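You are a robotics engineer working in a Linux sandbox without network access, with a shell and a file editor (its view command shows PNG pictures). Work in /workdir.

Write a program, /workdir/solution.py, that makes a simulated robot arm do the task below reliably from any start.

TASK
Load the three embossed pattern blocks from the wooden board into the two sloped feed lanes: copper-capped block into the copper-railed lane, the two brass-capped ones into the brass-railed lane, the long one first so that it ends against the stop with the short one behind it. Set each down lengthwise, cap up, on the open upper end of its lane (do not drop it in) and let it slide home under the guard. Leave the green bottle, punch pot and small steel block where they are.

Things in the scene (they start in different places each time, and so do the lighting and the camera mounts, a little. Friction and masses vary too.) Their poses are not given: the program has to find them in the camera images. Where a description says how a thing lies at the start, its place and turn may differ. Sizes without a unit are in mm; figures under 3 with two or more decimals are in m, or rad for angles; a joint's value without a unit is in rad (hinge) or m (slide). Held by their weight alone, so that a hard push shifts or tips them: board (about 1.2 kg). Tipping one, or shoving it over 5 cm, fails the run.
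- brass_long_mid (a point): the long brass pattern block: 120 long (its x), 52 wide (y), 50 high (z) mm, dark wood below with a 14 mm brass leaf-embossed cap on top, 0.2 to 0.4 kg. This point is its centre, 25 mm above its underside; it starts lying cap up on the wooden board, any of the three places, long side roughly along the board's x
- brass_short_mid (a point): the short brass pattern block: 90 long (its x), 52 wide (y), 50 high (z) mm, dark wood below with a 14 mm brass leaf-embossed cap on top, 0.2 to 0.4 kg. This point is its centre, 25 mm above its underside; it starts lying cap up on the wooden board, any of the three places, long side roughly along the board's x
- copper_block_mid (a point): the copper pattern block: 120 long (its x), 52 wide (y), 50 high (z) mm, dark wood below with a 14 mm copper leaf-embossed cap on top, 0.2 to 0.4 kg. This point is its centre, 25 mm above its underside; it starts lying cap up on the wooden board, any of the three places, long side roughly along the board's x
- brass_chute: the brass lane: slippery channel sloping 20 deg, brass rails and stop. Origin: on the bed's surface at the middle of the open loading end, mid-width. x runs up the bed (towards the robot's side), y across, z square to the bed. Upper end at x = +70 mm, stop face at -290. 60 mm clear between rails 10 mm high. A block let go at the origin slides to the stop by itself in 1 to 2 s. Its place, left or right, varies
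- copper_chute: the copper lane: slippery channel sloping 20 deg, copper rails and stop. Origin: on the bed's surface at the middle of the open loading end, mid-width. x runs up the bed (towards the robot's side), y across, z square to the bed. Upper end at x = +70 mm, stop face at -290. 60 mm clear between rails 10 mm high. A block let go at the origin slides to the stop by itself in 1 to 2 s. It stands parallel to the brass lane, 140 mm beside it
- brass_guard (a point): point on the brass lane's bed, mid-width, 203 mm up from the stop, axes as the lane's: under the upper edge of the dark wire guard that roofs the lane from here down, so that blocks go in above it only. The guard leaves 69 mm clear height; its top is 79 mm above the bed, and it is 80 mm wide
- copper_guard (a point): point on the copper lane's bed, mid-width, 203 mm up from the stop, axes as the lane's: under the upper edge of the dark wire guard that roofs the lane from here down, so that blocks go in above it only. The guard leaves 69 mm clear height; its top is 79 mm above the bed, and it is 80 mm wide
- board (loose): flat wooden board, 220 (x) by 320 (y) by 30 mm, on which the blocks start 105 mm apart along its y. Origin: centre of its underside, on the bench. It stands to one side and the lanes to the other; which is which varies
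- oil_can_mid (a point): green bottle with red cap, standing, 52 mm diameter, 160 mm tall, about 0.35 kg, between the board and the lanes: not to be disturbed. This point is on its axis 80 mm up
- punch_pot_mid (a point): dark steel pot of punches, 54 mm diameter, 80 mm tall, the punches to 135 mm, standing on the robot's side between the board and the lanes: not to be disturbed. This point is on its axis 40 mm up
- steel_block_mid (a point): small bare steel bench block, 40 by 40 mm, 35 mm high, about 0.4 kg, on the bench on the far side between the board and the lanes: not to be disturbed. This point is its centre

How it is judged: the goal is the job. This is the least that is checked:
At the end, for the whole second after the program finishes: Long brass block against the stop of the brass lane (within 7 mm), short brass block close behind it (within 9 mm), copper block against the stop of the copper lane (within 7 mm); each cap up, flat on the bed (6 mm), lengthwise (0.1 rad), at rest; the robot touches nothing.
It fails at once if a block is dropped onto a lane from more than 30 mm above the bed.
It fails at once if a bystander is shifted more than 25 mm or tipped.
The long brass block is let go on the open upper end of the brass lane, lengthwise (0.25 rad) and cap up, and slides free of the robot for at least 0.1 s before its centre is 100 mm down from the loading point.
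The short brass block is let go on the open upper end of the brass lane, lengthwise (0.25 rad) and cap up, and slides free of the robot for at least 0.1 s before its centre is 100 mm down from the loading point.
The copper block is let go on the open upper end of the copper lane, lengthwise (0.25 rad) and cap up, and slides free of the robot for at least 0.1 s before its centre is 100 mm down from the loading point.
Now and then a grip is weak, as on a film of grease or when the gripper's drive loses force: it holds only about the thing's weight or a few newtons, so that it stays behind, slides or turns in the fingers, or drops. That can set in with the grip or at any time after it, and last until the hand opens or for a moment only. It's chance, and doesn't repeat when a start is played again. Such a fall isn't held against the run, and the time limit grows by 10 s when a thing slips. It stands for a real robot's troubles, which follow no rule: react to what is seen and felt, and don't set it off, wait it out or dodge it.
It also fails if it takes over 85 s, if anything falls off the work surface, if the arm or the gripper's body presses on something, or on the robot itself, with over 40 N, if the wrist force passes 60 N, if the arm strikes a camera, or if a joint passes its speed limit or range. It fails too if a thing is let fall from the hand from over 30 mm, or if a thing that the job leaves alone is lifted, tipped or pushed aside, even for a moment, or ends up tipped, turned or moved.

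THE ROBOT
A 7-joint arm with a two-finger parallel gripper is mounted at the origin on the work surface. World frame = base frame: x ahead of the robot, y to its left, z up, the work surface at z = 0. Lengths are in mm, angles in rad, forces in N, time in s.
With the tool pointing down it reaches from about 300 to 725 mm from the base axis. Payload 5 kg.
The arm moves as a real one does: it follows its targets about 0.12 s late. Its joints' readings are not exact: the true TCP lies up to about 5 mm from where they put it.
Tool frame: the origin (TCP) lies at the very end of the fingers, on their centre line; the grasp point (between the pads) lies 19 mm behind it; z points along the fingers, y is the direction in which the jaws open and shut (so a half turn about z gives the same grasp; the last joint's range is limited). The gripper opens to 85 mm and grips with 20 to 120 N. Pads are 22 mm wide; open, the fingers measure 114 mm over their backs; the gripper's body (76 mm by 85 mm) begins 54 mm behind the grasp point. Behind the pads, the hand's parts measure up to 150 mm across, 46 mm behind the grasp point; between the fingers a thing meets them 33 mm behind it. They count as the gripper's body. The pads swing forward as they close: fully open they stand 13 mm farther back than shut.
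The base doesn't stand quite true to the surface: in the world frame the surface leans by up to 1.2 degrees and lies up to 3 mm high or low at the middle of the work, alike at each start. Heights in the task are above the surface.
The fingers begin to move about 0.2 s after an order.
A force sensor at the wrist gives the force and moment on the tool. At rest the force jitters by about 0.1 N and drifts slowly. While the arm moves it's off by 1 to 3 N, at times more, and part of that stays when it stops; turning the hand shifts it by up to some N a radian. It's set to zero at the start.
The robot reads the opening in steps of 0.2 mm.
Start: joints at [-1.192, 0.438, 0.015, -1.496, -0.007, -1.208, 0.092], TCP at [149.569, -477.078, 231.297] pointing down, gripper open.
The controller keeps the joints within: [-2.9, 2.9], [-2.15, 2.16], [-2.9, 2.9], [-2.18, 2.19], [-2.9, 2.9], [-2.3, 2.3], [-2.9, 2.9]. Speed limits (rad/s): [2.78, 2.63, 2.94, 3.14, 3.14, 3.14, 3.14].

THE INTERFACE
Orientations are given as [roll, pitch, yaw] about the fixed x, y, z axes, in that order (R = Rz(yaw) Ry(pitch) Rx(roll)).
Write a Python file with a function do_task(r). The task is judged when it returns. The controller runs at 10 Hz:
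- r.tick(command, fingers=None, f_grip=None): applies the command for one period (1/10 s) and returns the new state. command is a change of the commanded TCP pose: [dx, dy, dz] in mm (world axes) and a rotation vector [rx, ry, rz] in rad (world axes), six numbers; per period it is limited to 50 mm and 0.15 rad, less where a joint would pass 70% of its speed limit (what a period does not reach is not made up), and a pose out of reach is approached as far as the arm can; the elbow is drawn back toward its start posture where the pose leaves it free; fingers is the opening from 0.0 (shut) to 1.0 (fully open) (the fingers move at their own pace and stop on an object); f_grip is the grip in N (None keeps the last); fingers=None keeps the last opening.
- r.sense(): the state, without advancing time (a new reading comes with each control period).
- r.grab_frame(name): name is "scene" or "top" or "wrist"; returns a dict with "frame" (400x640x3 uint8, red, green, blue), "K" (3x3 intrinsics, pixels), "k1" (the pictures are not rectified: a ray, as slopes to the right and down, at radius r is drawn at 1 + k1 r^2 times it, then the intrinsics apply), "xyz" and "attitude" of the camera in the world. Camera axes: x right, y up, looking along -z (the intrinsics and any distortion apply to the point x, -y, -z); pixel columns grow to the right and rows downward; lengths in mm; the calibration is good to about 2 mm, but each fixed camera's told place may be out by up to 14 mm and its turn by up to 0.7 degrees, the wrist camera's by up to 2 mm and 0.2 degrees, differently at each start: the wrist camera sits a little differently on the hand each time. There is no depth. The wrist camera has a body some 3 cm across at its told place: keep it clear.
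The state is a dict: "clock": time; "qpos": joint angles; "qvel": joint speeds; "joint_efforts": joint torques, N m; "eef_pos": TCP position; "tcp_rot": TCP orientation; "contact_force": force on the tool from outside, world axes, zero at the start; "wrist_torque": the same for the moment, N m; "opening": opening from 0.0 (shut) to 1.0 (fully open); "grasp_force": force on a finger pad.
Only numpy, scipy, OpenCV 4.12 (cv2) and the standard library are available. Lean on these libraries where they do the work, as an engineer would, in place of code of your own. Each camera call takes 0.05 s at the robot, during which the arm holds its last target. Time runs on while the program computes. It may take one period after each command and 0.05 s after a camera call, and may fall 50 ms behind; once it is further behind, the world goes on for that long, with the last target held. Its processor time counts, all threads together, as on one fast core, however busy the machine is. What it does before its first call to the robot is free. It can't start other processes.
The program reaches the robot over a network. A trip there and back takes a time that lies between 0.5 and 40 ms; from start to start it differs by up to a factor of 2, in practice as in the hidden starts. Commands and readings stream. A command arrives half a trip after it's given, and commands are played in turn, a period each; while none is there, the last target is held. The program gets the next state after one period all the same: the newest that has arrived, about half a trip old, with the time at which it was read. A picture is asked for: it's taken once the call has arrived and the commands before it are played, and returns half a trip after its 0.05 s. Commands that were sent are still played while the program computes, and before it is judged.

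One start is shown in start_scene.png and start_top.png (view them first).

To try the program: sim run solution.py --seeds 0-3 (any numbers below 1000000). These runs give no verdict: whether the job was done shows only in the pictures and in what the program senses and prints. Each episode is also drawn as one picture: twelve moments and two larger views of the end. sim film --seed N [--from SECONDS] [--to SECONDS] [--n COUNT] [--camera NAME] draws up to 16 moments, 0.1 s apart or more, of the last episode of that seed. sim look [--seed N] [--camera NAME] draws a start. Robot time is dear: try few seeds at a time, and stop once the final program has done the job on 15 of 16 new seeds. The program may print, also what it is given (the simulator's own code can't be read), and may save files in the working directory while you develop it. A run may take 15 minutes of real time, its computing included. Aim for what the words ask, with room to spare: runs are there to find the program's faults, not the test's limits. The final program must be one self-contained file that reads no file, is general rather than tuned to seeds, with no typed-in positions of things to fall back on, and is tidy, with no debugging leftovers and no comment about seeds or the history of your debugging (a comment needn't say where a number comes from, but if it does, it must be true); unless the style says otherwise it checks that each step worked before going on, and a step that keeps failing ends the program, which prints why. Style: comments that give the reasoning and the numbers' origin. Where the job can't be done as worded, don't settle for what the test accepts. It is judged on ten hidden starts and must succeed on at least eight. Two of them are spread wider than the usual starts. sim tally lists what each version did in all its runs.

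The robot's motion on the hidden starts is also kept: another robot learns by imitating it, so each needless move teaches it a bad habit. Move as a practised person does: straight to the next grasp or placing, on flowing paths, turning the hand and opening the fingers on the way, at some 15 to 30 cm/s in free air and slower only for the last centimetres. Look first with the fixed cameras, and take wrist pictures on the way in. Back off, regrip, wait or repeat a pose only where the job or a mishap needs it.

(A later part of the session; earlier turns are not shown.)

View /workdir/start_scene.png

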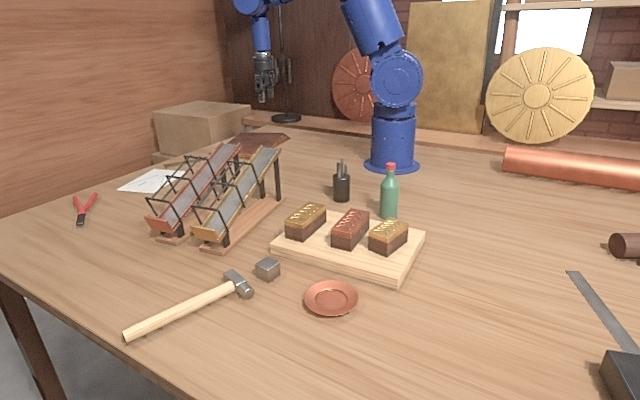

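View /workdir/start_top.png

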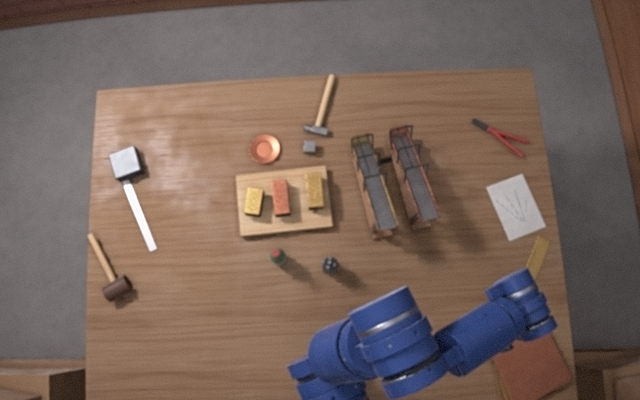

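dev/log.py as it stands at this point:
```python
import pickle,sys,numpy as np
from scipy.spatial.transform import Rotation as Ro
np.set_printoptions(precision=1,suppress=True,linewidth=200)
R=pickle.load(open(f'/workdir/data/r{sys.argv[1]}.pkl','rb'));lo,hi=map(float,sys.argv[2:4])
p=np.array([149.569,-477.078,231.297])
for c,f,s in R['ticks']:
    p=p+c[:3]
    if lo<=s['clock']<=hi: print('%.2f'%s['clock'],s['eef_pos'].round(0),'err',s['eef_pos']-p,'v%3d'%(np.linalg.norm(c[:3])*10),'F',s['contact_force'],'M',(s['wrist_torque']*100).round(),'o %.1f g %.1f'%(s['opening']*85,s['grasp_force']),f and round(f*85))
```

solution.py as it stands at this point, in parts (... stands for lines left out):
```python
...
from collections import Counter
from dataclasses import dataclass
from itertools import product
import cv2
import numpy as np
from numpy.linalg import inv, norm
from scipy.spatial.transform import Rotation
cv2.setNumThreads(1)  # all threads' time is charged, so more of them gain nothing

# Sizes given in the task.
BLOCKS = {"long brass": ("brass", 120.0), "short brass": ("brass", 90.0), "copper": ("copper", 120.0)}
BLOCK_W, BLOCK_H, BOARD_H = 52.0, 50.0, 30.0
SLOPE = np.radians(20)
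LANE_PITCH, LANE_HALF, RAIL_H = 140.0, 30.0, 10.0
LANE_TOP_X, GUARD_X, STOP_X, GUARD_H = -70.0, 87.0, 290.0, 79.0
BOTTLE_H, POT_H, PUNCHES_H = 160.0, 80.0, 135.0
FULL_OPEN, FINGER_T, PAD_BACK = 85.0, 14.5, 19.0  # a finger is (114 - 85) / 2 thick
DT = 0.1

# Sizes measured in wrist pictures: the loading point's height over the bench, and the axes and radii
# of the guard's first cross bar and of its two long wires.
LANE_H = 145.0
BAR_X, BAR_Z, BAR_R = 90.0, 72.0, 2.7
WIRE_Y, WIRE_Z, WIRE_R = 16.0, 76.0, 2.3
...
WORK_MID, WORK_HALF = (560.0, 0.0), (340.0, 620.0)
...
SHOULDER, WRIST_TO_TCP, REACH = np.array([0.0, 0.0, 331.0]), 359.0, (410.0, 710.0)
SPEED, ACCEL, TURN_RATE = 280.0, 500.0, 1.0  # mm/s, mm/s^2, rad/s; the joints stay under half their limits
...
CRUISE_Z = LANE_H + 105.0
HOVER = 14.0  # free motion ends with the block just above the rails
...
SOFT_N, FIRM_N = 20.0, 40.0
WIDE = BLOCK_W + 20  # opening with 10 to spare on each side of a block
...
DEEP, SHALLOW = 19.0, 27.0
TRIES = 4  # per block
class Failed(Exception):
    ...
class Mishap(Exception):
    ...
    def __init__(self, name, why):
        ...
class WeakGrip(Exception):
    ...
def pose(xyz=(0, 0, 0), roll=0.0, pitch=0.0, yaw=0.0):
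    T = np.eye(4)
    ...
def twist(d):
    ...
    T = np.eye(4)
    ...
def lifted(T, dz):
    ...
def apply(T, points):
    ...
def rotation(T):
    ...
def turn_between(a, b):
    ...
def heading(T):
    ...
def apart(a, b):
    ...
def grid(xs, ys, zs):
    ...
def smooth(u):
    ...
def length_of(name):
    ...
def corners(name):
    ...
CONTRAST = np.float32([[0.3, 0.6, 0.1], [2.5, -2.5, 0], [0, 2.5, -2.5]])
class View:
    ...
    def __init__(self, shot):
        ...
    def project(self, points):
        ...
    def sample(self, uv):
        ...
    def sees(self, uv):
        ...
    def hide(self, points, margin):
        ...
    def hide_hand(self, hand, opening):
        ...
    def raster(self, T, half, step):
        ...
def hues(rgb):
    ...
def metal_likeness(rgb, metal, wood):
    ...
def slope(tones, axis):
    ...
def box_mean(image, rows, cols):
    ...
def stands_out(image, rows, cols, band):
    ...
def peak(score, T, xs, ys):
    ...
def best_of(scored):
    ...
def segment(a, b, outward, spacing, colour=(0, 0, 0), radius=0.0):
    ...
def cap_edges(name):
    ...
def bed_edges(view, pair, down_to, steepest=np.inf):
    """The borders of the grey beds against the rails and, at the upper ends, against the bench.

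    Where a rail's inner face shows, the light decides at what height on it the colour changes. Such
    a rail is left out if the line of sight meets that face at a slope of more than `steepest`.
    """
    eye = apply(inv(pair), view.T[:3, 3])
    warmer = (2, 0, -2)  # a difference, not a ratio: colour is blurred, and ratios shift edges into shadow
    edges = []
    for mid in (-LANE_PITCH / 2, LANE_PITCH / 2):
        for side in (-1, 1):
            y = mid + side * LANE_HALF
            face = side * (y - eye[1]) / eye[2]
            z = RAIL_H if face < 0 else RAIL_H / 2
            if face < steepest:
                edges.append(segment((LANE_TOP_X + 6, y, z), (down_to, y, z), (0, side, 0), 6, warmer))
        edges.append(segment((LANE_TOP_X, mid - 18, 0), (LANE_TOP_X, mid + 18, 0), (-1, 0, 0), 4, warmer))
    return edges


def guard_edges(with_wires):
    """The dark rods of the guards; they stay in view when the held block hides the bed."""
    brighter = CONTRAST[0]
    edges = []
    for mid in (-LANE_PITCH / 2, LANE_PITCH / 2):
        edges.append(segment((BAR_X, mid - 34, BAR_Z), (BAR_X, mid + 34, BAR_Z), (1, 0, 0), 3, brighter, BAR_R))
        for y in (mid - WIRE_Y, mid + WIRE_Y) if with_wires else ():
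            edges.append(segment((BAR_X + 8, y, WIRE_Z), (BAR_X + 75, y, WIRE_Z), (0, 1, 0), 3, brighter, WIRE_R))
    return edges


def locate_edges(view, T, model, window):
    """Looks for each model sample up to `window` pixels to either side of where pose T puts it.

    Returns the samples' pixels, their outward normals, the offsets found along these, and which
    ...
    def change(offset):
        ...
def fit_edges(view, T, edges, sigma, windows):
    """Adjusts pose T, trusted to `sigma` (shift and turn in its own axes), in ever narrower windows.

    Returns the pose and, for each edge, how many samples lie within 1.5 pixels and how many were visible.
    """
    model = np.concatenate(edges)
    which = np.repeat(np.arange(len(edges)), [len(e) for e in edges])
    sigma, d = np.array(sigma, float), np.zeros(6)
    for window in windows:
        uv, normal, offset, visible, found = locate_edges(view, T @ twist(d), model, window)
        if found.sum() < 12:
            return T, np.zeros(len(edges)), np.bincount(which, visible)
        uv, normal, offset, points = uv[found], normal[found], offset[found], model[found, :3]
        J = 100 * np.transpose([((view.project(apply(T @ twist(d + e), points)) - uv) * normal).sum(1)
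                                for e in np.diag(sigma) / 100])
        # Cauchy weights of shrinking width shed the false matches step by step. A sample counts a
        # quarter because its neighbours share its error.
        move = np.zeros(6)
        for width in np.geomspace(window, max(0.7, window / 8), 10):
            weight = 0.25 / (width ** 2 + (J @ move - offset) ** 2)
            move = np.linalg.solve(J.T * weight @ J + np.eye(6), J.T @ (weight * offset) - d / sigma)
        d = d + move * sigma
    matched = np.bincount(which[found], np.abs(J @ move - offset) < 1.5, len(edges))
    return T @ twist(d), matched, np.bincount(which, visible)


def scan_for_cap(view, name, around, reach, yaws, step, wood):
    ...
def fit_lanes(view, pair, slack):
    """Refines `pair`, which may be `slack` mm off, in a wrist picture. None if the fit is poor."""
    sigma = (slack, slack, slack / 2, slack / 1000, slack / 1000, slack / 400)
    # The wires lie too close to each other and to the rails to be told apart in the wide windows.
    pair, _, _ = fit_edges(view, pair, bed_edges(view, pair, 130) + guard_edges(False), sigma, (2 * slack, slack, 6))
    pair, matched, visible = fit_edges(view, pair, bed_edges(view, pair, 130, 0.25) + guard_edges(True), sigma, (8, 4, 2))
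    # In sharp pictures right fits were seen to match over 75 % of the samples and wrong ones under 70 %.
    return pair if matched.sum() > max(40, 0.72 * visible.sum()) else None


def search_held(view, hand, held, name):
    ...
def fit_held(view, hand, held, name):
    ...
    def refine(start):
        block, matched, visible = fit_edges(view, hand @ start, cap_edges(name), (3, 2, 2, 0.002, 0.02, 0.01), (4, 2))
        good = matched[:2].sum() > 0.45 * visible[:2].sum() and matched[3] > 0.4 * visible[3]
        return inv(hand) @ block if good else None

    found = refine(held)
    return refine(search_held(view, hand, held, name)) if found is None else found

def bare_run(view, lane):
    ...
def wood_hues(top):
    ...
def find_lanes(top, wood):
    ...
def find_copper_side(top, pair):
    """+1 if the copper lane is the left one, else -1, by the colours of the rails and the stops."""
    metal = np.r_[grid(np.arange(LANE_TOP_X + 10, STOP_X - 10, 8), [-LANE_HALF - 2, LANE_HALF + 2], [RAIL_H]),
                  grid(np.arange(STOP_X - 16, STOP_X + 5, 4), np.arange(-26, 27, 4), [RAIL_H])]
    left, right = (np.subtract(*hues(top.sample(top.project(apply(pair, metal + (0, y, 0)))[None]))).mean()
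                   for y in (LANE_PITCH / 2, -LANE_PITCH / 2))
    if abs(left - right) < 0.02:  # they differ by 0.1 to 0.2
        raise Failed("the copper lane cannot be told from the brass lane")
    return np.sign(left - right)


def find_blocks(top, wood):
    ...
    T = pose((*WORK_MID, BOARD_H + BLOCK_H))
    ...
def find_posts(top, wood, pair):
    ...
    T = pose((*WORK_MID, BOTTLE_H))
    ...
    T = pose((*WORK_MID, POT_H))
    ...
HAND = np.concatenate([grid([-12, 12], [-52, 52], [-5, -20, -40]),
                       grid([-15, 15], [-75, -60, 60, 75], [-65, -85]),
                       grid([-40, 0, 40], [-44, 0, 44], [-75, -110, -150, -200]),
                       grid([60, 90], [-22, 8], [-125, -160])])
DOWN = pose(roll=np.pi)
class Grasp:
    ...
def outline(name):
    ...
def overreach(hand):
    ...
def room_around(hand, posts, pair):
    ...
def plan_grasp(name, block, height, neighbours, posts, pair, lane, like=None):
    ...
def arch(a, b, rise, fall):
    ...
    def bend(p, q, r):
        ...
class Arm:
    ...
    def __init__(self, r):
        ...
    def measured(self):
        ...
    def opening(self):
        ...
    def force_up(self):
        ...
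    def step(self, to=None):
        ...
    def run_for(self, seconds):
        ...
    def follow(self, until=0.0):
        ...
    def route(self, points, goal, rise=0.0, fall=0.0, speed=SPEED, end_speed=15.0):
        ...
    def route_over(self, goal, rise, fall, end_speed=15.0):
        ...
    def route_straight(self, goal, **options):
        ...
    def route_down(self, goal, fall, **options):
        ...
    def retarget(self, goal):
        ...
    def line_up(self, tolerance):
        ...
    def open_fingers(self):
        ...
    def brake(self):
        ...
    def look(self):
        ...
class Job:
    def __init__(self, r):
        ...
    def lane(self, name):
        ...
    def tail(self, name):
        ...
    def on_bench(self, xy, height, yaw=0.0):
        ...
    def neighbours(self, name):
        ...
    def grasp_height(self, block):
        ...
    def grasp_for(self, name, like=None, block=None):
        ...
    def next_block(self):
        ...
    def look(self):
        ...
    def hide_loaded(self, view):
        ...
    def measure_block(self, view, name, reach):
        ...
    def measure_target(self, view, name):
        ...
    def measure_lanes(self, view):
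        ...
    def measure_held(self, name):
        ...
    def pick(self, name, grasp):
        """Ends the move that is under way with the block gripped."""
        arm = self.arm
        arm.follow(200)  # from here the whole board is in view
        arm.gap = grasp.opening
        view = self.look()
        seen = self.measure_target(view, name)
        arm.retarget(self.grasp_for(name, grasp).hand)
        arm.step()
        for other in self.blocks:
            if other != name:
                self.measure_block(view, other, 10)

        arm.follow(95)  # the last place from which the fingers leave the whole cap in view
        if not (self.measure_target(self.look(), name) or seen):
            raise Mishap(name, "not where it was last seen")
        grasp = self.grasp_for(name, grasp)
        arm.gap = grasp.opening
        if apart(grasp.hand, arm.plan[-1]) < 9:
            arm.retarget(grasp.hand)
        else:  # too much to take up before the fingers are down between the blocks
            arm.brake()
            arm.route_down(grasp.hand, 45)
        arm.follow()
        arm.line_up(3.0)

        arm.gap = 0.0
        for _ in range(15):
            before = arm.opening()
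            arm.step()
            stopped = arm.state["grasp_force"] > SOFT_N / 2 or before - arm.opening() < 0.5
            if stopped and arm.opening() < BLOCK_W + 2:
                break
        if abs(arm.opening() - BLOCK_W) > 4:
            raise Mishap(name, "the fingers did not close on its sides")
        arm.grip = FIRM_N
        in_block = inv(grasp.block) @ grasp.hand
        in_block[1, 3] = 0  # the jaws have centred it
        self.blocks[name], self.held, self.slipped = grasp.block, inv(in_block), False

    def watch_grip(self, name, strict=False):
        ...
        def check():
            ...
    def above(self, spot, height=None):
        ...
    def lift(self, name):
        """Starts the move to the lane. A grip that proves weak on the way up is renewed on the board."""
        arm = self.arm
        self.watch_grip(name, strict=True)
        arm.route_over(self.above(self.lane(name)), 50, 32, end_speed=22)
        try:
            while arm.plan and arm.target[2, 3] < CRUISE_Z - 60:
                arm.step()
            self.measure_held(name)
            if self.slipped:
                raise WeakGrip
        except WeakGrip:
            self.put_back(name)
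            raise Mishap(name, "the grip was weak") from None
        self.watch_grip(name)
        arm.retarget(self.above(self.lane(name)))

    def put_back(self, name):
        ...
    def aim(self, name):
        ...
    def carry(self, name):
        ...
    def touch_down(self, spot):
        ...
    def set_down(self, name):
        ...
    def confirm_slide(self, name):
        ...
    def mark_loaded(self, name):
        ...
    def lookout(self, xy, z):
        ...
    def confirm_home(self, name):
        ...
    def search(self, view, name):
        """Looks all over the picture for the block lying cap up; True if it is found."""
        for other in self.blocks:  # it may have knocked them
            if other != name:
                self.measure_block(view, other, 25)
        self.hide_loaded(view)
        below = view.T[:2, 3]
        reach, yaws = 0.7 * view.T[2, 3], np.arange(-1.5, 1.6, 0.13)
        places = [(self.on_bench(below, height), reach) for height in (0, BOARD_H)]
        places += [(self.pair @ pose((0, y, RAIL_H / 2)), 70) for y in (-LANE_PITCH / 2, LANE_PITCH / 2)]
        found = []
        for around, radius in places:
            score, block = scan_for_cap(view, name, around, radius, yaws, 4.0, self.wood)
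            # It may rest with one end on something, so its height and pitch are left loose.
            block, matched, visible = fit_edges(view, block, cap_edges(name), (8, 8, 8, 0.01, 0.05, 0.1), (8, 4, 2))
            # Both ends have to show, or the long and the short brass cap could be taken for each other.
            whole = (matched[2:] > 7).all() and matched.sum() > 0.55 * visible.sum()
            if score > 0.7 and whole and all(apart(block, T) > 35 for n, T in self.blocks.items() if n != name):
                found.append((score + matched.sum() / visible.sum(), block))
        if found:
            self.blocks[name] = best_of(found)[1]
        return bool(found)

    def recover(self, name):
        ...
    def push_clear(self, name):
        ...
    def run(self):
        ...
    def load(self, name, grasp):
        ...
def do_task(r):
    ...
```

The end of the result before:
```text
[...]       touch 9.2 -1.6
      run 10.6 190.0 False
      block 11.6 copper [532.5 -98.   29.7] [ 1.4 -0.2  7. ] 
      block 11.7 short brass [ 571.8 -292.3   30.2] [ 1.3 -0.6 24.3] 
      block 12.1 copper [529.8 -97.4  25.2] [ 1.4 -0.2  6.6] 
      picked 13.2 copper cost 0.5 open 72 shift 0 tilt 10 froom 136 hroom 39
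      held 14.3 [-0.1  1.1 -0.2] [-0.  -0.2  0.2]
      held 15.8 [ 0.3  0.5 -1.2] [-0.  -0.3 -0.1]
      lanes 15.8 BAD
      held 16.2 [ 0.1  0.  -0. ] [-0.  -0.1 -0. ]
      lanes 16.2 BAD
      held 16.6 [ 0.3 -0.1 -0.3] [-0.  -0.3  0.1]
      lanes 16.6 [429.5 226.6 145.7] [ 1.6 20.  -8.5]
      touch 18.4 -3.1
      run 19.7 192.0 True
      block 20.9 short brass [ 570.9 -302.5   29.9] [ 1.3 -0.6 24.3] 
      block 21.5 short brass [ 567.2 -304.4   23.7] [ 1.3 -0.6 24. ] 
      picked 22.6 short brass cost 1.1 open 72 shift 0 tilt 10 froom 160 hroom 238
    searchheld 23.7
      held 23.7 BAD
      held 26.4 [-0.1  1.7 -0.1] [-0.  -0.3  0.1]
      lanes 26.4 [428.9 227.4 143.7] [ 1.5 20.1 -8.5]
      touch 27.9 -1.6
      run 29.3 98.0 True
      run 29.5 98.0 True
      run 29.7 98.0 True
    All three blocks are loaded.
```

```bash
cd /workdir && grep -E 'seed|lanes|touch|search|REC|BAD' dev/o1.txt | sed -n 28,140p; python3 dev/log.py 27 12.5 14.0; cat dev/lanetest.py
```

```text
seed 25: ran (28.96 s, 0.23 s of it while the program computed)
      lanes 5.7 [469.8 146.8 145.3] [ 1.2 19.6 -1.8]
      lanes 6.6 [470.3 147.3 144.7] [ 1.4 19.6 -1.9]
      touch 8.2 -1.6
      block 10.8 short brass [ 483.8 -186.7   28.4] [ 0.9 -0.8 19.7] BAD
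      lanes 16.0 [470.5 148.1 144.1] [ 1.4 19.5 -1.9]
      touch 17.9 -3.6
      lanes 24.4 [470.4 147.2 144.4] [ 1.5 19.6 -1.9]
      touch 25.9 -0.8
    REC 24
seed 26: ran (29.71 s, 0.26 s of it while the program computed)
      lanes 6.4 BAD
      lanes 6.4 BAD
      lanes 6.4 BAD
      lanes 7.2 BAD
      lanes 7.2 BAD
      lanes 7.2 BAD
      lanes 7.6 [513.4 144.  143.8] [ 1.4 19.4  5.1]
      touch 9.5 -3.1
      lanes 15.5 BAD
      lanes 15.9 BAD
      lanes 16.3 BAD
      touch 17.7 0.0
      lanes 25.0 [513.4 144.4 143.1] [ 1.3 19.3  5.1]
      touch 26.6 -1.5
    REC 27
seed 27: ran (29.47 s, 0.14 s of it while the program computed)
    searchheld 5.7
      lanes 6.5 [ 482.  -166.5  140.3] [ 1.1 19.1 -2.8]
      lanes 7.5 [ 479.9 -168.1  140.3] [ 0.9 19.1 -2.8]
      touch 9.2 -1.6
      lanes 15.8 [ 481.1 -166.8  140.2] [ 1.  19.2 -2.8]
      touch 17.3 -0.7
      lanes 24.7 [ 479.8 -168.2  140.4] [ 0.8 19.2 -2.8]
      touch 26.3 -2.0
    REC 28
seed 28: ran (30.52 s, 0.18 s of it while the program computed)
      lanes 6.3 [535.4 300.9 146.7] [ 0.9 19.6 -8.8]
      lanes 7.2 [536.  301.2 145.9] [ 1.  19.7 -8.8]
      touch 8.6 0.2
      lanes 15.4 [535.9 300.8 145.9] [ 1.  19.6 -8.9]
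      touch 17.2 -2.9
      lanes 25.9 [536.3 300.9 144.1] [ 1.2 19.5 -8.9]
      touch 27.3 0.2
    REC 29
seed 11 drawn, picture: /workdir/pics/film_72_11.png
seed 15 drawn, picture: /workdir/pics/film_72_15.png
seed 25 drawn, picture: /workdir/pics/film_72_25.png
seed 26 drawn, picture: /workdir/pics/film_72_26.png
seed 27 drawn, picture: /workdir/pics/film_72_27.png
seed 28 drawn, picture: /workdir/pics/film_72_28.png
12.51 [ 536. -130.   90.] err [ 3.9 -0.4 23.4] v119 F [ 1.6 -0.7  0.1] M [ 0. 14. -1.] o 71.9 g 0.0 72
12.61 [ 536. -130.   77.] err [ 3.4 -0.5 19.3] v 92 F [-0.1 -0.8  0.4] M [-0. 13. -1.] o 71.9 g 0.0 72
12.71 [ 535. -131.   65.] err [ 2.4 -0.7 14.4] v 66 F [-0.8 -1.1  0.7] M [-1. 13. -1.] o 71.9 g 0.0 72
12.81 [ 533. -131.   56.] err [ 0.7 -0.9  9.3] v 45 F [-0.1  1.  -0.2] M [ 1. 13.  0.] o 71.9 g 0.0 72
12.91 [ 532. -132.   49.] err [-0.3 -1.8  5.4] v 25 F [ 0.   0.4 -0.8] M [-0. 13. -1.] o 71.9 g 0.0 72
13.01 [ 531. -132.   45.] err [-0.7 -2.3  1.8] v  0 F [ 0.1 -0.1 -0.1] M [-1. 13. -0.] o 71.9 g 0.0 0.0
13.11 [ 532. -131.   44.] err [-0.3 -1.2  0.6] v  0 F [0.3 0.2 0.1] M [ 0. 13. -0.] o 71.9 g 0.0 0.0
13.21 [ 532. -130.   44.] err [ 0.2 -0.5  0.5] v  0 F [0.2 0.6 0.1] M [-1. 13. -0.] o 61.6 g 0.0 0.0
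13.31 [ 533. -130.   44.] err [ 0.4 -0.5  0.6] v  0 F [-2.7  2.9 25. ] M [11. -7.  3.] o 51.7 g 20.9 0.0
13.41 [ 533. -130.   44.] err [ 0.4 -0.5 -3.3] v 39 F [-6.4  3.2 35.3] M [-5. 28.  0.] o 51.3 g 37.3 0.0
13.51 [ 533. -130.   44.] err [  0.4  -0.5 -12. ] v 88 F [-4.2  0.5 18. ] M [-40.  36.  -7.] o 51.3 g 38.2 0.0
13.61 [ 529. -129.   47.] err [ -3.4   0.9 -23.3] v137 F [ 0.7  0.  -4.1] M [-1. 21. -1.] o 51.3 g 42.3 0.0
13.71 [ 526. -127.   58.] err [ -5.8   2.5 -31. ] v186 F [ 0.2  0.3 -4.8] M [ 1. 30. -0.] o 51.3 g 42.3 0.0
13.81 [ 529. -127.   77.] err [ -3.1   3.2 -35.4] v235 F [ 0.3 -0.7 -3.2] M [-5. 20. -1.] o 51.3 g 42.3 0.0
13.91 [ 530. -126.  100.] err [ -2.3   3.4 -40.3] v274 F [ 0.3  0.4 -5.1] M [-2. 22. -0.] o 51.3 g 42.3 0.0
import pickle,sys,time
sys.path.insert(0,'/workdir/dev')
from lib import *
np.set_printoptions(precision=1,suppress=True,linewidth=200)
rng=np.random.default_rng(0)
def show(T): return np.r_[T[:3,3],np.degrees(rotation(T).as_euler('xyz'))]
for r in map(int,sys.argv[1:]):
    R=pickle.load(open(f'/workdir/data/r{r}.pkl','rb'))
    for k,j,name,T,sc,m,n,free in R['dbg']:
        if k!='lanes': continue
        v=View(R['shots'][j][2]);v.free=free;o=[];t=time.process_time()
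        for _ in range(12):
            P=pose(T[:3,3]+rng.uniform(-14,14,3)*(1,1,.4)-(0,0,2),0,SLOPE,heading(T)+rng.uniform(-.03,.03))
            U,m,n=fit_lanes(v,P,14);o.append(np.r_[show(U),100*m.sum()/n.sum(),n.sum()])
        o=np.array(o);med=np.median(o,0);bad=norm(o[:,:3]-med[:3],axis=1)>2
        print(r,j,med,'bad',o[bad,6],'%.3f'%((time.process_time()-t)/12))
```

```bash
cd /workdir && cat > dev/lanetest.py <<'E'
import pickle,sys,time,re
src=open('/workdir/solution.py').read()
src=src.replace("    return T @ twist(d), matched, np.bincount(which, visible)","    LAST['r']=[(np.abs(J @ move - offset)<t).sum()/visible.sum() for t in (1.5,2.5)]+[visible.sum()];LAST['T']=T@twist(d)\n    return T @ twist(d), matched, np.bincount(which, visible)")
LAST={};exec(src)
np.set_printoptions(precision=2,suppress=True,linewidth=200)
rng=np.random.default_rng(0)
for r in map(int,sys.argv[1:]):
    R=pickle.load(open(f'/workdir/data/r{r}.pkl','rb'))
    L=[d for d in R['dbg'] if d[0]=='lanes']
    good=[d[3] for d in L if d[4] is False or d[4]==0]
    if not good: good=[d[3] for d in L]
    if not good: continue
    ref=good[-1];done=set()
    for k,j,name,T,sc,m,n,free in L:
        if j in done: continue
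        done.add(j)
        v=View(R['shots'][j][2]);v.free=free;o=[]
        for _ in range(14):
            P=pose(ref[:3,3]+rng.uniform(-22,22,3)*(1,1,.3),0,SLOPE,heading(ref)+rng.uniform(-.04,.04))
            LAST['r']=[0,0,0];fit_lanes(v,P,14);e=(inv(ref)@LAST['T'])[:3,3];o.append(np.r_[e,LAST['r']])
        o=np.array(o);bad=(np.abs(o[:,1])>3)|(norm(o[:,:3],axis=1)>6)
        h=apply(inv(ref),v.T[:3,3])
        print(r,j,'h%d'%norm(h),'good',(~bad).sum(),np.median(o[~bad],0) if (~bad).any() else '','| bad best',o[bad][o[bad,3].argmax()] if bad.any() else '')
E
python3 dev/lanetest.py $(seq 6 13) $(seq 20 29) 2>&1 | tail -90
```

```text
6 5 h286 good 14 [ -1.58   0.23   2.7    0.67   0.68 171.  ] | bad best 
6 6 h251 good 11 [ -0.1   -0.07  -0.18   0.71   0.73 157.  ] | bad best [-14.24   0.06  -0.09   0.42   0.42 165.  ]
7 5 h343 good 13 [  0.72   2.63  -0.93   0.89   0.89 123.  ] | bad best [ -0.14  -2.45  -6.08   0.68   0.68 129.  ]
7 6 h265 good 12 [  0.48   1.03  -0.47   0.92   0.92 105.  ] | bad best [-14.68   0.76  -0.99   0.45   0.47 120.  ]
7 11 h249 good 13 [ -0.09   0.19   0.34   0.83   0.83 120.  ] | bad best [-16.81  -0.01   0.93   0.47   0.47 131.  ]
7 16 h245 good 13 [ -0.17   0.     0.19   0.87   0.87 127.  ] | bad best [-25.83  -0.03   0.35   0.49   0.5  143.  ]
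8 5 h271 good 12 [ -0.59  -0.68   0.71   0.88   0.88 156.  ] | bad best [-11.44  -0.29   0.4    0.6    0.61 166.  ]
8 6 h253 good 13 [  0.25  -0.33  -0.63   0.82   0.82 110.  ] | bad best [17.28  0.1   0.2   0.43  0.43 98.  ]
8 11 h246 good 13 [ -0.01  -0.    -0.05   0.87   0.88 117.  ] | bad best [-21.42   0.43   0.88   0.47   0.48 130.  ]
8 16 h252 good 14 [ -1.28  -0.73   1.4    0.67   0.68 113.  ] | bad best 
9 5 h353 good 13 [  1.83   0.66  -1.27   0.61   0.62 145.  ] | bad best [ -0.96  -6.26  -9.21   0.53   0.54 150.  ]
9 6 h269 good 11 [  1.08   1.12  -0.     0.85   0.85 118.  ] | bad best [ -6.27   0.85  -0.51   0.48   0.48 124.  ]
9 11 h270 good 14 [  1.05   1.02   0.26   0.9    0.9  148.  ] | bad best 
9 16 h248 good 13 [ -0.07  -0.01   0.03   0.82   0.83 100.  ] | bad best [ -7.84  -0.22   0.63   0.5    0.5  101.  ]
10 5 h351 good 13 [  0.69   2.07   0.77   0.84   0.84 127.  ] | bad best [ 22.51   2.32   1.06   0.6    0.6  143.  ]
10 6 h289 good 13 [  0.84   1.37   0.89   0.71   0.71 157.  ] | bad best [ -7.1    1.39   0.76   0.42   0.42 166.  ]
10 11 h252 good 14 [ -0.31  -0.01   0.4    0.85   0.87 136.  ] | bad best 
10 16 h251 good 12 [ -0.15  -0.03   0.24   0.83   0.85 138.  ] | bad best [-17.44  -0.04   0.86   0.55   0.55 149.  ]
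11 5 h282 good 9 [  0.4    2.57  -2.62   0.47   0.51 128.  ] | bad best [  1.41   3.62  -5.38   0.46   0.51 127.  ]
11 6 h254 good 14 [ -0.14   0.01   0.01   0.55   0.57 135.  ] | bad best 
12 5 h290 good 13 [  1.01   0.98   0.6    0.84   0.84 179.  ] | bad best [ 20.8    1.3    1.39   0.57   0.57 177.  ]
12 6 h250 good 12 [ -0.03   0.25  -0.19   0.85   0.86 135.  ] | bad best [-18.9   -0.18   1.66   0.57   0.57 144.  ]
12 11 h249 good 13 [ -0.19  -0.06   0.25   0.84   0.85 140.  ] | bad best [-19.61  -0.12   0.86   0.54   0.54 148.  ]
12 16 h275 good 14 [  1.11   0.92   0.1    0.7    0.7  108.  ] | bad best 
13 5 h289 good 13 [  0.52   1.1    0.75   0.94   0.94 154.  ] | bad best [  1.78  -2.68  -7.74   0.75   0.76 152.  ]
13 6 h246 good 14 [ -0.02   0.2   -0.75   0.79   0.79 131.  ] | bad best 
13 11 h274 good 13 [  0.92   1.     0.12   0.92   0.92 153.  ] | bad best [ -9.01   1.68   1.14   0.56   0.56 157.  ]
13 16 h247 good 14 [ -0.1   -0.     0.01   0.83   0.83 118.  ] | bad best 
20 5 h343 good 14 [  2.86   2.72  -2.15   0.77   0.81 121.  ] | bad best 
20 6 h255 good 12 [  1.45   1.51  -1.25   0.9    0.9  135.  ] | bad best [ -2.73  -0.93  -6.08   0.52   0.57 143.  ]
20 11 h246 good 13 [ -0.17  -0.01   0.12   0.87   0.89 144.  ] | bad best [ 24.09  -0.71   1.85   0.49   0.49 120.  ]
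20 16 h248 good 10 [ -0.07   0.01   0.09   0.89   0.9  142.  ] | bad best [ 33.29  -0.26   0.71   0.62   0.62 105.  ]
21 5 h342 good 14 [ -1.05  -0.61   2.09   0.9    0.9  139.  ] | bad best 
21 6 h252 good 14 [ -0.58  -0.24   1.74   0.82   0.82 138.  ] | bad best 
21 11 h251 good 12 [  0.09   0.06  -0.14   0.89   0.89 141.5 ] | bad best [-17.65   0.2    0.05   0.59   0.6  155.  ]
21 16 h250 good 10 [  0.02   0.03  -0.04   0.9    0.92 136.  ] | bad best [ 34.92   0.09   0.35   0.66   0.66 108.  ]
22 5 h295 good 14 [ -2.73   1.5    2.2    0.52   0.56 142.  ] | bad best 
22 6 h247 good 8 [ -0.81   0.67   1.41   0.76   0.76 140.  ] | bad best [-15.94  -0.5   -0.84   0.49   0.5  149.  ]
22 11 h255 good 12 [ -0.45  -0.38   0.7    0.71   0.78 153.  ] | bad best [-14.63  -0.46   0.35   0.48   0.54 155.  ]
22 12 h199 good 9 [ 0.51 -1.94  2.3   0.78  0.79 89.  ] | bad best [17.74 -2.34  3.69  0.87  0.87 53.  ]
22 17 h251 good 12 [ -0.11  -0.     0.17   0.73   0.73 152.  ] | bad best [-17.14   0.05   0.12   0.43   0.43 161.  ]
23 5 h289 good 14 [ -1.77   0.79   0.94   0.64   0.65 177.  ] | bad best 
23 6 h246 good 11 [ -0.38  -0.17  -0.89   0.7    0.71 142.  ] | bad best [-17.29   0.41   0.01   0.4    0.4  144.  ]
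23 7 h210 good 8 [ 0.19 -1.27 -0.43  0.73  0.73 98.  ] | bad best [ 15.91  -1.5   -0.39   0.49   0.49 100.  ]
23 12 h251 good 12 [ -0.14   0.07   0.18   0.82   0.82 144.  ] | bad best [-16.55   0.28  -0.24   0.52   0.53 160.  ]
23 17 h246 good 14 [ -0.35  -0.06  -0.52   0.7    0.71 149.  ] | bad best 
24 5 h344 good 14 [ -0.89  -0.34   0.58   0.9    0.9  148.  ] | bad best 
24 6 h224 good 13 [ -0.26   0.1    0.24   0.76   0.76 127.  ] | bad best [-13.71   0.53   0.23   0.43   0.43 129.  ]
24 11 h231 good 12 [  0.07   0.87  -0.29   0.94   0.94 112.  ] | bad best [-11.59   0.58  -0.83   0.58   0.59 118.  ]
24 16 h225 good 10 [ -0.13  -0.01   0.17   0.74   0.74 131.  ] | bad best [ 18.88   0.1    0.52   0.57   0.57 119.  ]
25 5 h294 good 2 [ -3.17   2.79   2.95   0.57   0.65 141.  ] | bad best [ -4.15   2.84   3.59   0.64   0.71 140.  ]
25 6 h229 good 13 [ -0.09   0.07  -0.07   0.77   0.79 110.  ] | bad best [ -8.97  -0.61  -1.12   0.47   0.47 116.  ]
25 11 h223 good 12 [  0.31  -0.38   1.12   0.72   0.73 119.  ] | bad best [-14.62  -0.56   1.58   0.5    0.52 131.  ]
25 12 h204 good 5 [ 0.2  -0.73  2.08  0.72  0.74 96.  ] | bad best [14.17 -1.31  2.9   0.51  0.54 69.  ]
25 13 h201 good 9 [ 0.98  0.19  1.57  0.82  0.82 90.  ] | bad best [17.24 -0.31  2.83  0.75  0.75 63.  ]
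25 18 h232 good 11 [  0.04  -0.04  -0.1    0.83   0.84 127.  ] | bad best [ -8.98  -0.61  -1.05   0.48   0.48 128.  ]
26 5 h288 good 13 [ -2.12   1.77   1.66   0.68   0.69 177.  ] | bad best [ 18.79   1.66   2.37   0.37   0.38 186.  ]
26 6 h231 good 12 [  0.09  -0.26  -0.3    0.79   0.79 119.  ] | bad best [-11.98  -0.86  -1.49   0.44   0.44 120.  ]
26 11 h226 good 12 [ -0.66  -0.41   0.52   0.78   0.78 130.  ] | bad best [-17.95  -1.21   2.06   0.51   0.52 137.  ]
26 16 h230 good 8 [  0.     0.    -0.03   0.8    0.8  123.  ] | bad best [ 18.15  -0.01   0.02   0.6    0.6  103.  ]
27 5 h275 good 4 [ -1.57   2.29   4.05   0.5    0.5  166.  ] | bad best [ -1.01   3.99   1.73   0.53   0.54 169.  ]
27 6 h232 good 8 [ -0.14  -0.27  -0.1    0.7    0.7  127.  ] | bad best [ 20.23  -0.12   0.1    0.46   0.46 114.  ]
27 7 h212 good 11 [ -0.27  -0.43   0.58   0.74   0.74 100.  ] | bad best [14.49 -0.06  1.67  0.51  0.51 93.  ]
27 12 h224 good 13 [ -0.34  -0.85   0.44   0.68   0.7  120.  ] | bad best [-19.03  -0.92   0.78   0.41   0.43 136.  ]
27 13 h205 good 7 [-0.63 -1.58  1.94  0.71  0.73 96.  ] | bad best [14.28 -1.28  0.89  0.48  0.48 69.  ]
27 14 h201 good 9 [-0.22 -1.42  2.12  0.71  0.73 92.  ] | bad best [-16.55  -2.1    3.55   0.46   0.47 100.  ]
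27 19 h232 good 10 [ -0.11  -0.    -0.06   0.72   0.73 134.  ] | bad best [ 20.73   0.09   0.46   0.54   0.54 126.  ]
28 5 h302 good 12 [  2.04   1.84   0.53   0.86   0.86 172.  ] | bad best [-12.89   2.01   0.67   0.6    0.6  172.  ]
28 6 h228 good 10 [ -0.13   0.03   0.36   0.71   0.71 133.  ] | bad best [-16.69   0.57  -0.65   0.49   0.51 136.  ]
28 11 h229 good 12 [  1.13   1.45   0.23   0.78   0.78 115.  ] | bad best [-13.41   1.68   0.47   0.47   0.49 116.  ]
28 16 h226 good 13 [ -0.05   0.     0.17   0.74   0.74 134.  ] | bad best [-15.43   0.4   -0.53   0.55   0.56 145.  ]
29 5 h343 good 14 [ -1.67  -0.17   2.1    0.89   0.89 138.  ] | bad best 
29 6 h223 good 12 [-3.3   1.2   0.28  0.77  0.78 81.  ] | bad best [-13.95  -0.94   3.85   0.4    0.41 104.  ]
29 11 h226 good 13 [ -0.92  -0.17   1.57   0.74   0.74 137.  ] | bad best [-15.83   0.06   1.2    0.47   0.49 145.  ]
29 16 h235 good 10 [  0.35  -0.17  -0.32   0.81   0.82 100.  ] | bad best [ -8.09  -0.23  -0.51   0.62   0.62 107.  ]
```

```bash
cd /workdir && cat > dev/lanetest.py <<'E'
import pickle,sys,time,re
src=open('/workdir/solution.py').read()
LAST={};exec(src)
f0=fit_edges
def fit_edges(*a):
    LAST['o']=f0(*a);return LAST['o']
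np.set_printoptions(precision=2,suppress=True,linewidth=200)
rng=np.random.default_rng(0);A=[]
for r in map(int,sys.argv[1:]):
    R=pickle.load(open(f'/workdir/data/r{r}.pkl','rb'))
    L=[d for d in R['dbg'] if d[0]=='lanes']
    good=[d[3] for d in L if d[4] is False or d[4]==0]
    if not good: good=[d[3] for d in L]
    if not good: continue
    ref=good[-1];done=set()
    for k,j,name,T,sc,m,n,free in L:
        if j in done: continue
        done.add(j)
        v=View(R['shots'][j][2]);v.free=free
        for _ in range(14):
            P=pose(ref[:3,3]+rng.uniform(-22,22,3)*(1,1,.3),0,SLOPE,heading(ref)+rng.uniform(-.04,.04))
            ok=fit_lanes(v,P,14) is not None;U,m,n=LAST['o'];e=(inv(ref)@U)[:3,3]
            A.append([r,j,*e,m.sum()/max(n.sum(),1),m[-6]+m[-3],n[-6]+n[-3],m[:-6].sum()/max(1,n[:-6].sum()),m.sum(),ok])
A=np.array(A);np.save('/workdir/data/lt.npy',A)
bad=(np.abs(A[:,3])>4)|(norm(A[:,2:5],axis=1)>7)
bar=A[:,6]/np.maximum(A[:,7],1)
print('now',A[~bad,-1].mean(),A[bad,-1].sum(),bad.sum())
for t in (.5,.55,.6,.65):
  for b in (.5,.6,.7,.8):
    ok=(A[:,5]>t)&(bar>b)&(A[:,6]>10)&(A[:,9]>40);print(t,b,ok[~bad].mean().round(3),ok[bad].sum())
print(np.percentile(bar[~bad],[1,5,10,50]),np.percentile(bar[bad],[50,90,95,99]))
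ok=(A[:,5]>.6)&(bar>.6)&(A[:,6]>10)&(A[:,9]>40);print(A[ok&bad]); print(np.unique(A[~ok&~bad,:2],axis=0).tolist())
E
python3 dev/lanetest.py $(seq 6 13) $(seq 20 29) 2>&1 | tail -90
```

```text
now 0.6860335195530727 3.0 155
0.5 0.5 0.916 3
0.5 0.6 0.865 3
0.5 0.7 0.73 3
0.5 0.8 0.484 3
0.55 0.5 0.902 1
0.55 0.6 0.856 1
0.55 0.7 0.723 1
0.55 0.8 0.479 1
0.6 0.5 0.892 1
0.6 0.6 0.848 1
0.6 0.7 0.721 1
0.6 0.8 0.478 1
0.65 0.5 0.856 1
0.65 0.6 0.812 1
0.65 0.7 0.694 1
0.65 0.8 0.477 1
[0.07 0.41 0.57 0.8 ] [0.06 0.15 0.4  0.81]
[[ 13.     5.     1.78  -2.68  -7.74   0.75  20.    23.     0.76 114.     1.  ]]
[[7.0, 5.0], [8.0, 16.0], [9.0, 5.0], [9.0, 6.0], [9.0, 16.0], [10.0, 5.0], [11.0, 5.0], [11.0, 6.0], [20.0, 5.0], [20.0, 6.0], [22.0, 5.0], [22.0, 11.0], [25.0, 5.0], [25.0, 12.0], [27.0, 5.0], [27.0, 7.0], [28.0, 6.0], [29.0, 5.0], [29.0, 6.0], [29.0, 11.0]]
```

```bash
cd /workdir && python3 - <<'E'
s=open('solution.py').read()
def rep(a,b):
    global s
    assert s.count(a)==1,a
    s=s.replace(a,b)
rep('''    pair, _, _ = fit_edges(view, pair, bed_edges(view, pair, 130) + guard_edges(False), sigma, (2 * slack, slack, 6))
    pair, matched, visible = fit_edges(view, pair, bed_edges(view, pair, 130, 0.25) + guard_edges(True), sigma, (8, 4, 2))
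    # In sharp pictures right fits were seen to match over 75 % of the samples and wrong ones under 70 %.
    return pair if matched.sum() > max(40, 0.72 * visible.sum()) else None
''','''    pair, _, _ = fit_edges(view, pair, guard_bars() + bed_edges(view, pair, 130), sigma, (2 * slack, slack, 6))
    edges = guard_bars() + guard_wires() + bed_edges(view, pair, 130, 0.25)
    pair, matched, visible = fit_edges(view, pair, edges, sigma, (8, 4, 2))
    # Right fits match some 80 % of the samples. One that has slid along the lanes still matches the
    # rails and wires, but typically under 15 % of the two cross bars.
    bars = matched[:2].sum() > max(10, 0.45 * visible[:2].sum())
    return pair if bars and matched.sum() > max(40, 0.55 * visible.sum()) else None
''')
rep('''def guard_edges(with_wires):
    """The dark rods of the guards; they stay in view when the held block hides the bed."""
    brighter = CONTRAST[0]
    edges = []
    for mid in (-LANE_PITCH / 2, LANE_PITCH / 2):
        edges.append(segment((BAR_X, mid - 34, BAR_Z), (BAR_X, mid + 34, BAR_Z), (1, 0, 0), 3, brighter, BAR_R))
        for y in (mid - WIRE_Y, mid + WIRE_Y) if with_wires else ():
            edges.append(segment((BAR_X + 8, y, WIRE_Z), (BAR_X + 75, y, WIRE_Z), (0, 1, 0), 3, brighter, WIRE_R))
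    return edges
''','''def guard_bars():
    """The guards' first cross bars, which are dark and stay in view when the held block hides the bed."""
    return [segment((BAR_X, mid - 34, BAR_Z), (BAR_X, mid + 34, BAR_Z), (1, 0, 0), 3, CONTRAST[0], BAR_R)
            for mid in LANE_MIDS]


def guard_wires():
    return [segment((BAR_X + 8, y, WIRE_Z), (BAR_X + 75, y, WIRE_Z), (0, 1, 0), 3, CONTRAST[0], WIRE_R)
            for mid in LANE_MIDS for y in (mid - WIRE_Y, mid + WIRE_Y)]
''')
rep("    for mid in (-LANE_PITCH / 2, LANE_PITCH / 2):\n        for side","    for mid in LANE_MIDS:\n        for side")
rep("for y in (-LANE_PITCH / 2, LANE_PITCH / 2)]\n        found","for y in LANE_MIDS]\n        found")
rep('''    left, right = (np.subtract(*hues(top.sample(top.project(apply(pair, metal + (0, y, 0)))[None]))).mean()
                   for y in (LANE_PITCH / 2, -LANE_PITCH / 2))''','''    right, left = (np.subtract(*hues(top.sample(top.project(apply(pair, metal + (0, y, 0)))[None]))).mean()
                   for y in LANE_MIDS)''')
rep("LANE_TOP_X, GUARD_X,","LANE_MIDS = (-LANE_PITCH / 2, LANE_PITCH / 2)\nLANE_TOP_X, GUARD_X,")
rep('''        good = matched[:2].sum() > 0.45 * visible[:2].sum() and matched[3] > 0.4 * visible[3]
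        return inv(hand) @ block if good else None

    found = refine(held)
    return refine(search_held(view, hand, held, name)) if found is None else found
''','''        sides, front = matched[:2].sum() / max(visible[:2].sum(), 1), matched[3] / max(visible[3], 1)
        return min(sides, front), inv(hand) @ block

    share, found = refine(held)
    if share > 0.4:
        return found
    # A search among thousands of poses finds chance matches, so its result has to be clearly better.
    share, found = refine(search_held(view, hand, held, name))
    return found if share > 0.6 else None
''')
rep('''        arm.grip = FIRM_N
        in_block''','''        in_block''')
rep('''        try:
            while arm.plan and arm.target[2, 3] < CRUISE_Z - 60:''','''        try:
            arm.run_for(0.3)
            arm.grip = FIRM_N
            while arm.plan and arm.target[2, 3] < CRUISE_Z - 60:''')
open('solution.py','w').write(s)
E
sed -i 's/guard_edges(True)/guard_bars()+guard_wires()/' dev/show.py
cat > dev/heldtest.py <<'E'
import pickle,sys
exec(open('/workdir/solution.py').read())
np.set_printoptions(precision=2,suppress=True,linewidth=200)
rng=np.random.default_rng(0);A=[]
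f0=fit_edges;LAST={}
def fit_edges(*a):
    o=f0(*a);m,v=o[1:];LAST.setdefault('s',[]).append(min(m[:2].sum()/max(v[:2].sum(),1),m[3]/max(v[3],1)));return o
for r in map(int,sys.argv[1:]):
    R=pickle.load(open(f'/workdir/data/r{r}.pkl','rb'))
    s=R['ticks'][0][2];mount=inv(pose(s['eef_pos'],*s['tcp_rot']))@View(R['shots'][1][2]).T
    for k,j,name,T,sc,m,n,free in R['dbg']:
        if k!='held': continue
        for trial in range(4):
            v=View(R['shots'][j][2]);hand=v.T@inv(mount)
            piv=apply(inv(T),(0,0,-19))
            P=T if trial==0 else T@inv(pose((rng.uniform(-15,15),0,rng.uniform(-12,0)))@twist((*piv,0,rng.uniform(-.4,.4),0))@pose(-piv))
            LAST['s']=[];U=fit_held(v,hand,P,name)
            if U is None: e=[np.nan]*3
            else:
                d=inv(T)@U;e=[d[0,3],d[2,3],np.degrees(rotation(d).magnitude())]
            A.append([r,j,trial,*e,LAST['s'][0],LAST['s'][-1],len(LAST['s'])])
A=np.array(A);none=np.isnan(A[:,3]);wrong=(np.hypot(A[:,3],A[:,4])>7)|(A[:,5]>6)
for t in (A[:,2]==0,A[:,2]>0): print(t.sum(),'none',none[t].sum(),'wrong',wrong[t].sum(),'wrong unsearched',(wrong&(A[:,8]==1))[t].sum())
print(np.percentile(A[A[:,2]==0,6],[0,2,5,10,25,50]));print(A[wrong][:40])
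E
python3 dev/heldtest.py $(seq 20 29)
```

```text
77 none 1 wrong 0 wrong unsearched 0
231 none 13 wrong 38 wrong unsearched 17
[0.27 0.5  0.58 0.63 0.7  0.8 ]
[[ 20.     4.     2.    10.32  -0.68  10.95   0.09   0.76   2.  ]
 [ 20.     6.     2.     5.18  -2.35   6.18   0.     0.68   2.  ]
 [ 20.    15.     2.     8.21  -1.94   8.83   0.18   0.82   2.  ]
 [ 21.     5.     3.     5.84   0.31   7.36   0.09   0.6    2.  ]
 [ 21.     6.     2.     7.36   3.35   9.49   0.42   0.42   1.  ]
 [ 21.    16.     3.    -8.53   7.46  11.8    0.47   0.47   1.  ]
 [ 22.     6.     1.   -11.24   1.76  20.67   0.48   0.48   1.  ]
 [ 22.    10.     1.     7.77  -4.56   8.74   0.09   0.78   2.  ]
 [ 22.    10.     2.     7.07  -4.13   8.02   0.18   0.77   2.  ]
 [ 22.    10.     3.    12.24   4.52   3.29   0.48   0.48   1.  ]
 [ 23.     5.     2.    -3.52   5.45  19.82   0.43   0.43   1.  ]
 [ 23.     7.     1.   -10.99   7.75  15.23   0.46   0.46   1.  ]
 [ 24.    15.     2.    11.03  -0.21   3.05   0.59   0.59   1.  ]
 [ 24.    15.     3.   -11.15   1.9   18.79   0.47   0.47   1.  ]
 [ 24.    16.     1.    -6.51   1.96   6.44   0.35   0.71   2.  ]
 [ 24.    16.     2.    -7.84   5.21   8.19   0.59   0.59   1.  ]
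 [ 25.    13.     1.     6.51  -0.32   7.76   0.52   0.52   1.  ]
 [ 25.    18.     1.     4.83  -0.91   6.81   0.1    0.61   2.  ]
 [ 26.     6.     2.    -6.67   6.48   9.19   0.67   0.67   1.  ]
 [ 26.    15.     3.   -12.77  10.4   17.49   0.56   0.56   1.  ]
 [ 26.    16.     1.    -9.7    2.36  12.59   0.56   0.56   1.  ]
 [ 26.    16.     3.     4.22  -1.52   6.27   0.     0.76   2.  ]
 [ 27.     4.     3.     6.28  -3.44   7.28   0.18   0.85   2.  ]
 [ 27.     5.     2.    -6.59   6.38   8.9    0.59   0.59   1.  ]
 [ 27.    11.     1.     6.35  -3.45   7.3    0.14   0.81   2.  ]
 [ 27.    12.     3.     5.39  -2.71   6.25   0.14   0.73   2.  ]
 [ 27.    14.     2.   -11.55   5.47  15.87   0.43   0.43   1.  ]
 [ 27.    18.     2.     9.78  -4.16  10.51   0.     0.8    2.  ]
 [ 27.    19.     2.    -6.32   2.02   7.67   0.09   0.69   2.  ]
 [ 28.    11.     2.    -4.33   1.78   6.09   0.     0.77   2.  ]
 [ 28.    15.     3.     6.99  -1.02   7.62   0.     0.76   2.  ]
 [ 28.    16.     1.    10.26   0.58  11.03   0.39   0.69   2.  ]
 [ 28.    16.     2.     8.65   0.11   8.16   0.14   0.82   2.  ]
 [ 28.    16.     3.    11.41   1.43  11.03   0.6    0.6    1.  ]
 [ 29.    10.     1.     6.48  -0.54   7.16   0.     0.82   2.  ]
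 [ 29.    10.     2.     7.77  -3.44   8.5    0.32   0.85   2.  ]
 [ 29.    11.     3.    -6.01   3.47   7.4    0.14   0.92   2.  ]
 [ 29.    15.     2.    -5.14   3.31   7.3    0.6    0.6    1.  ]]
```

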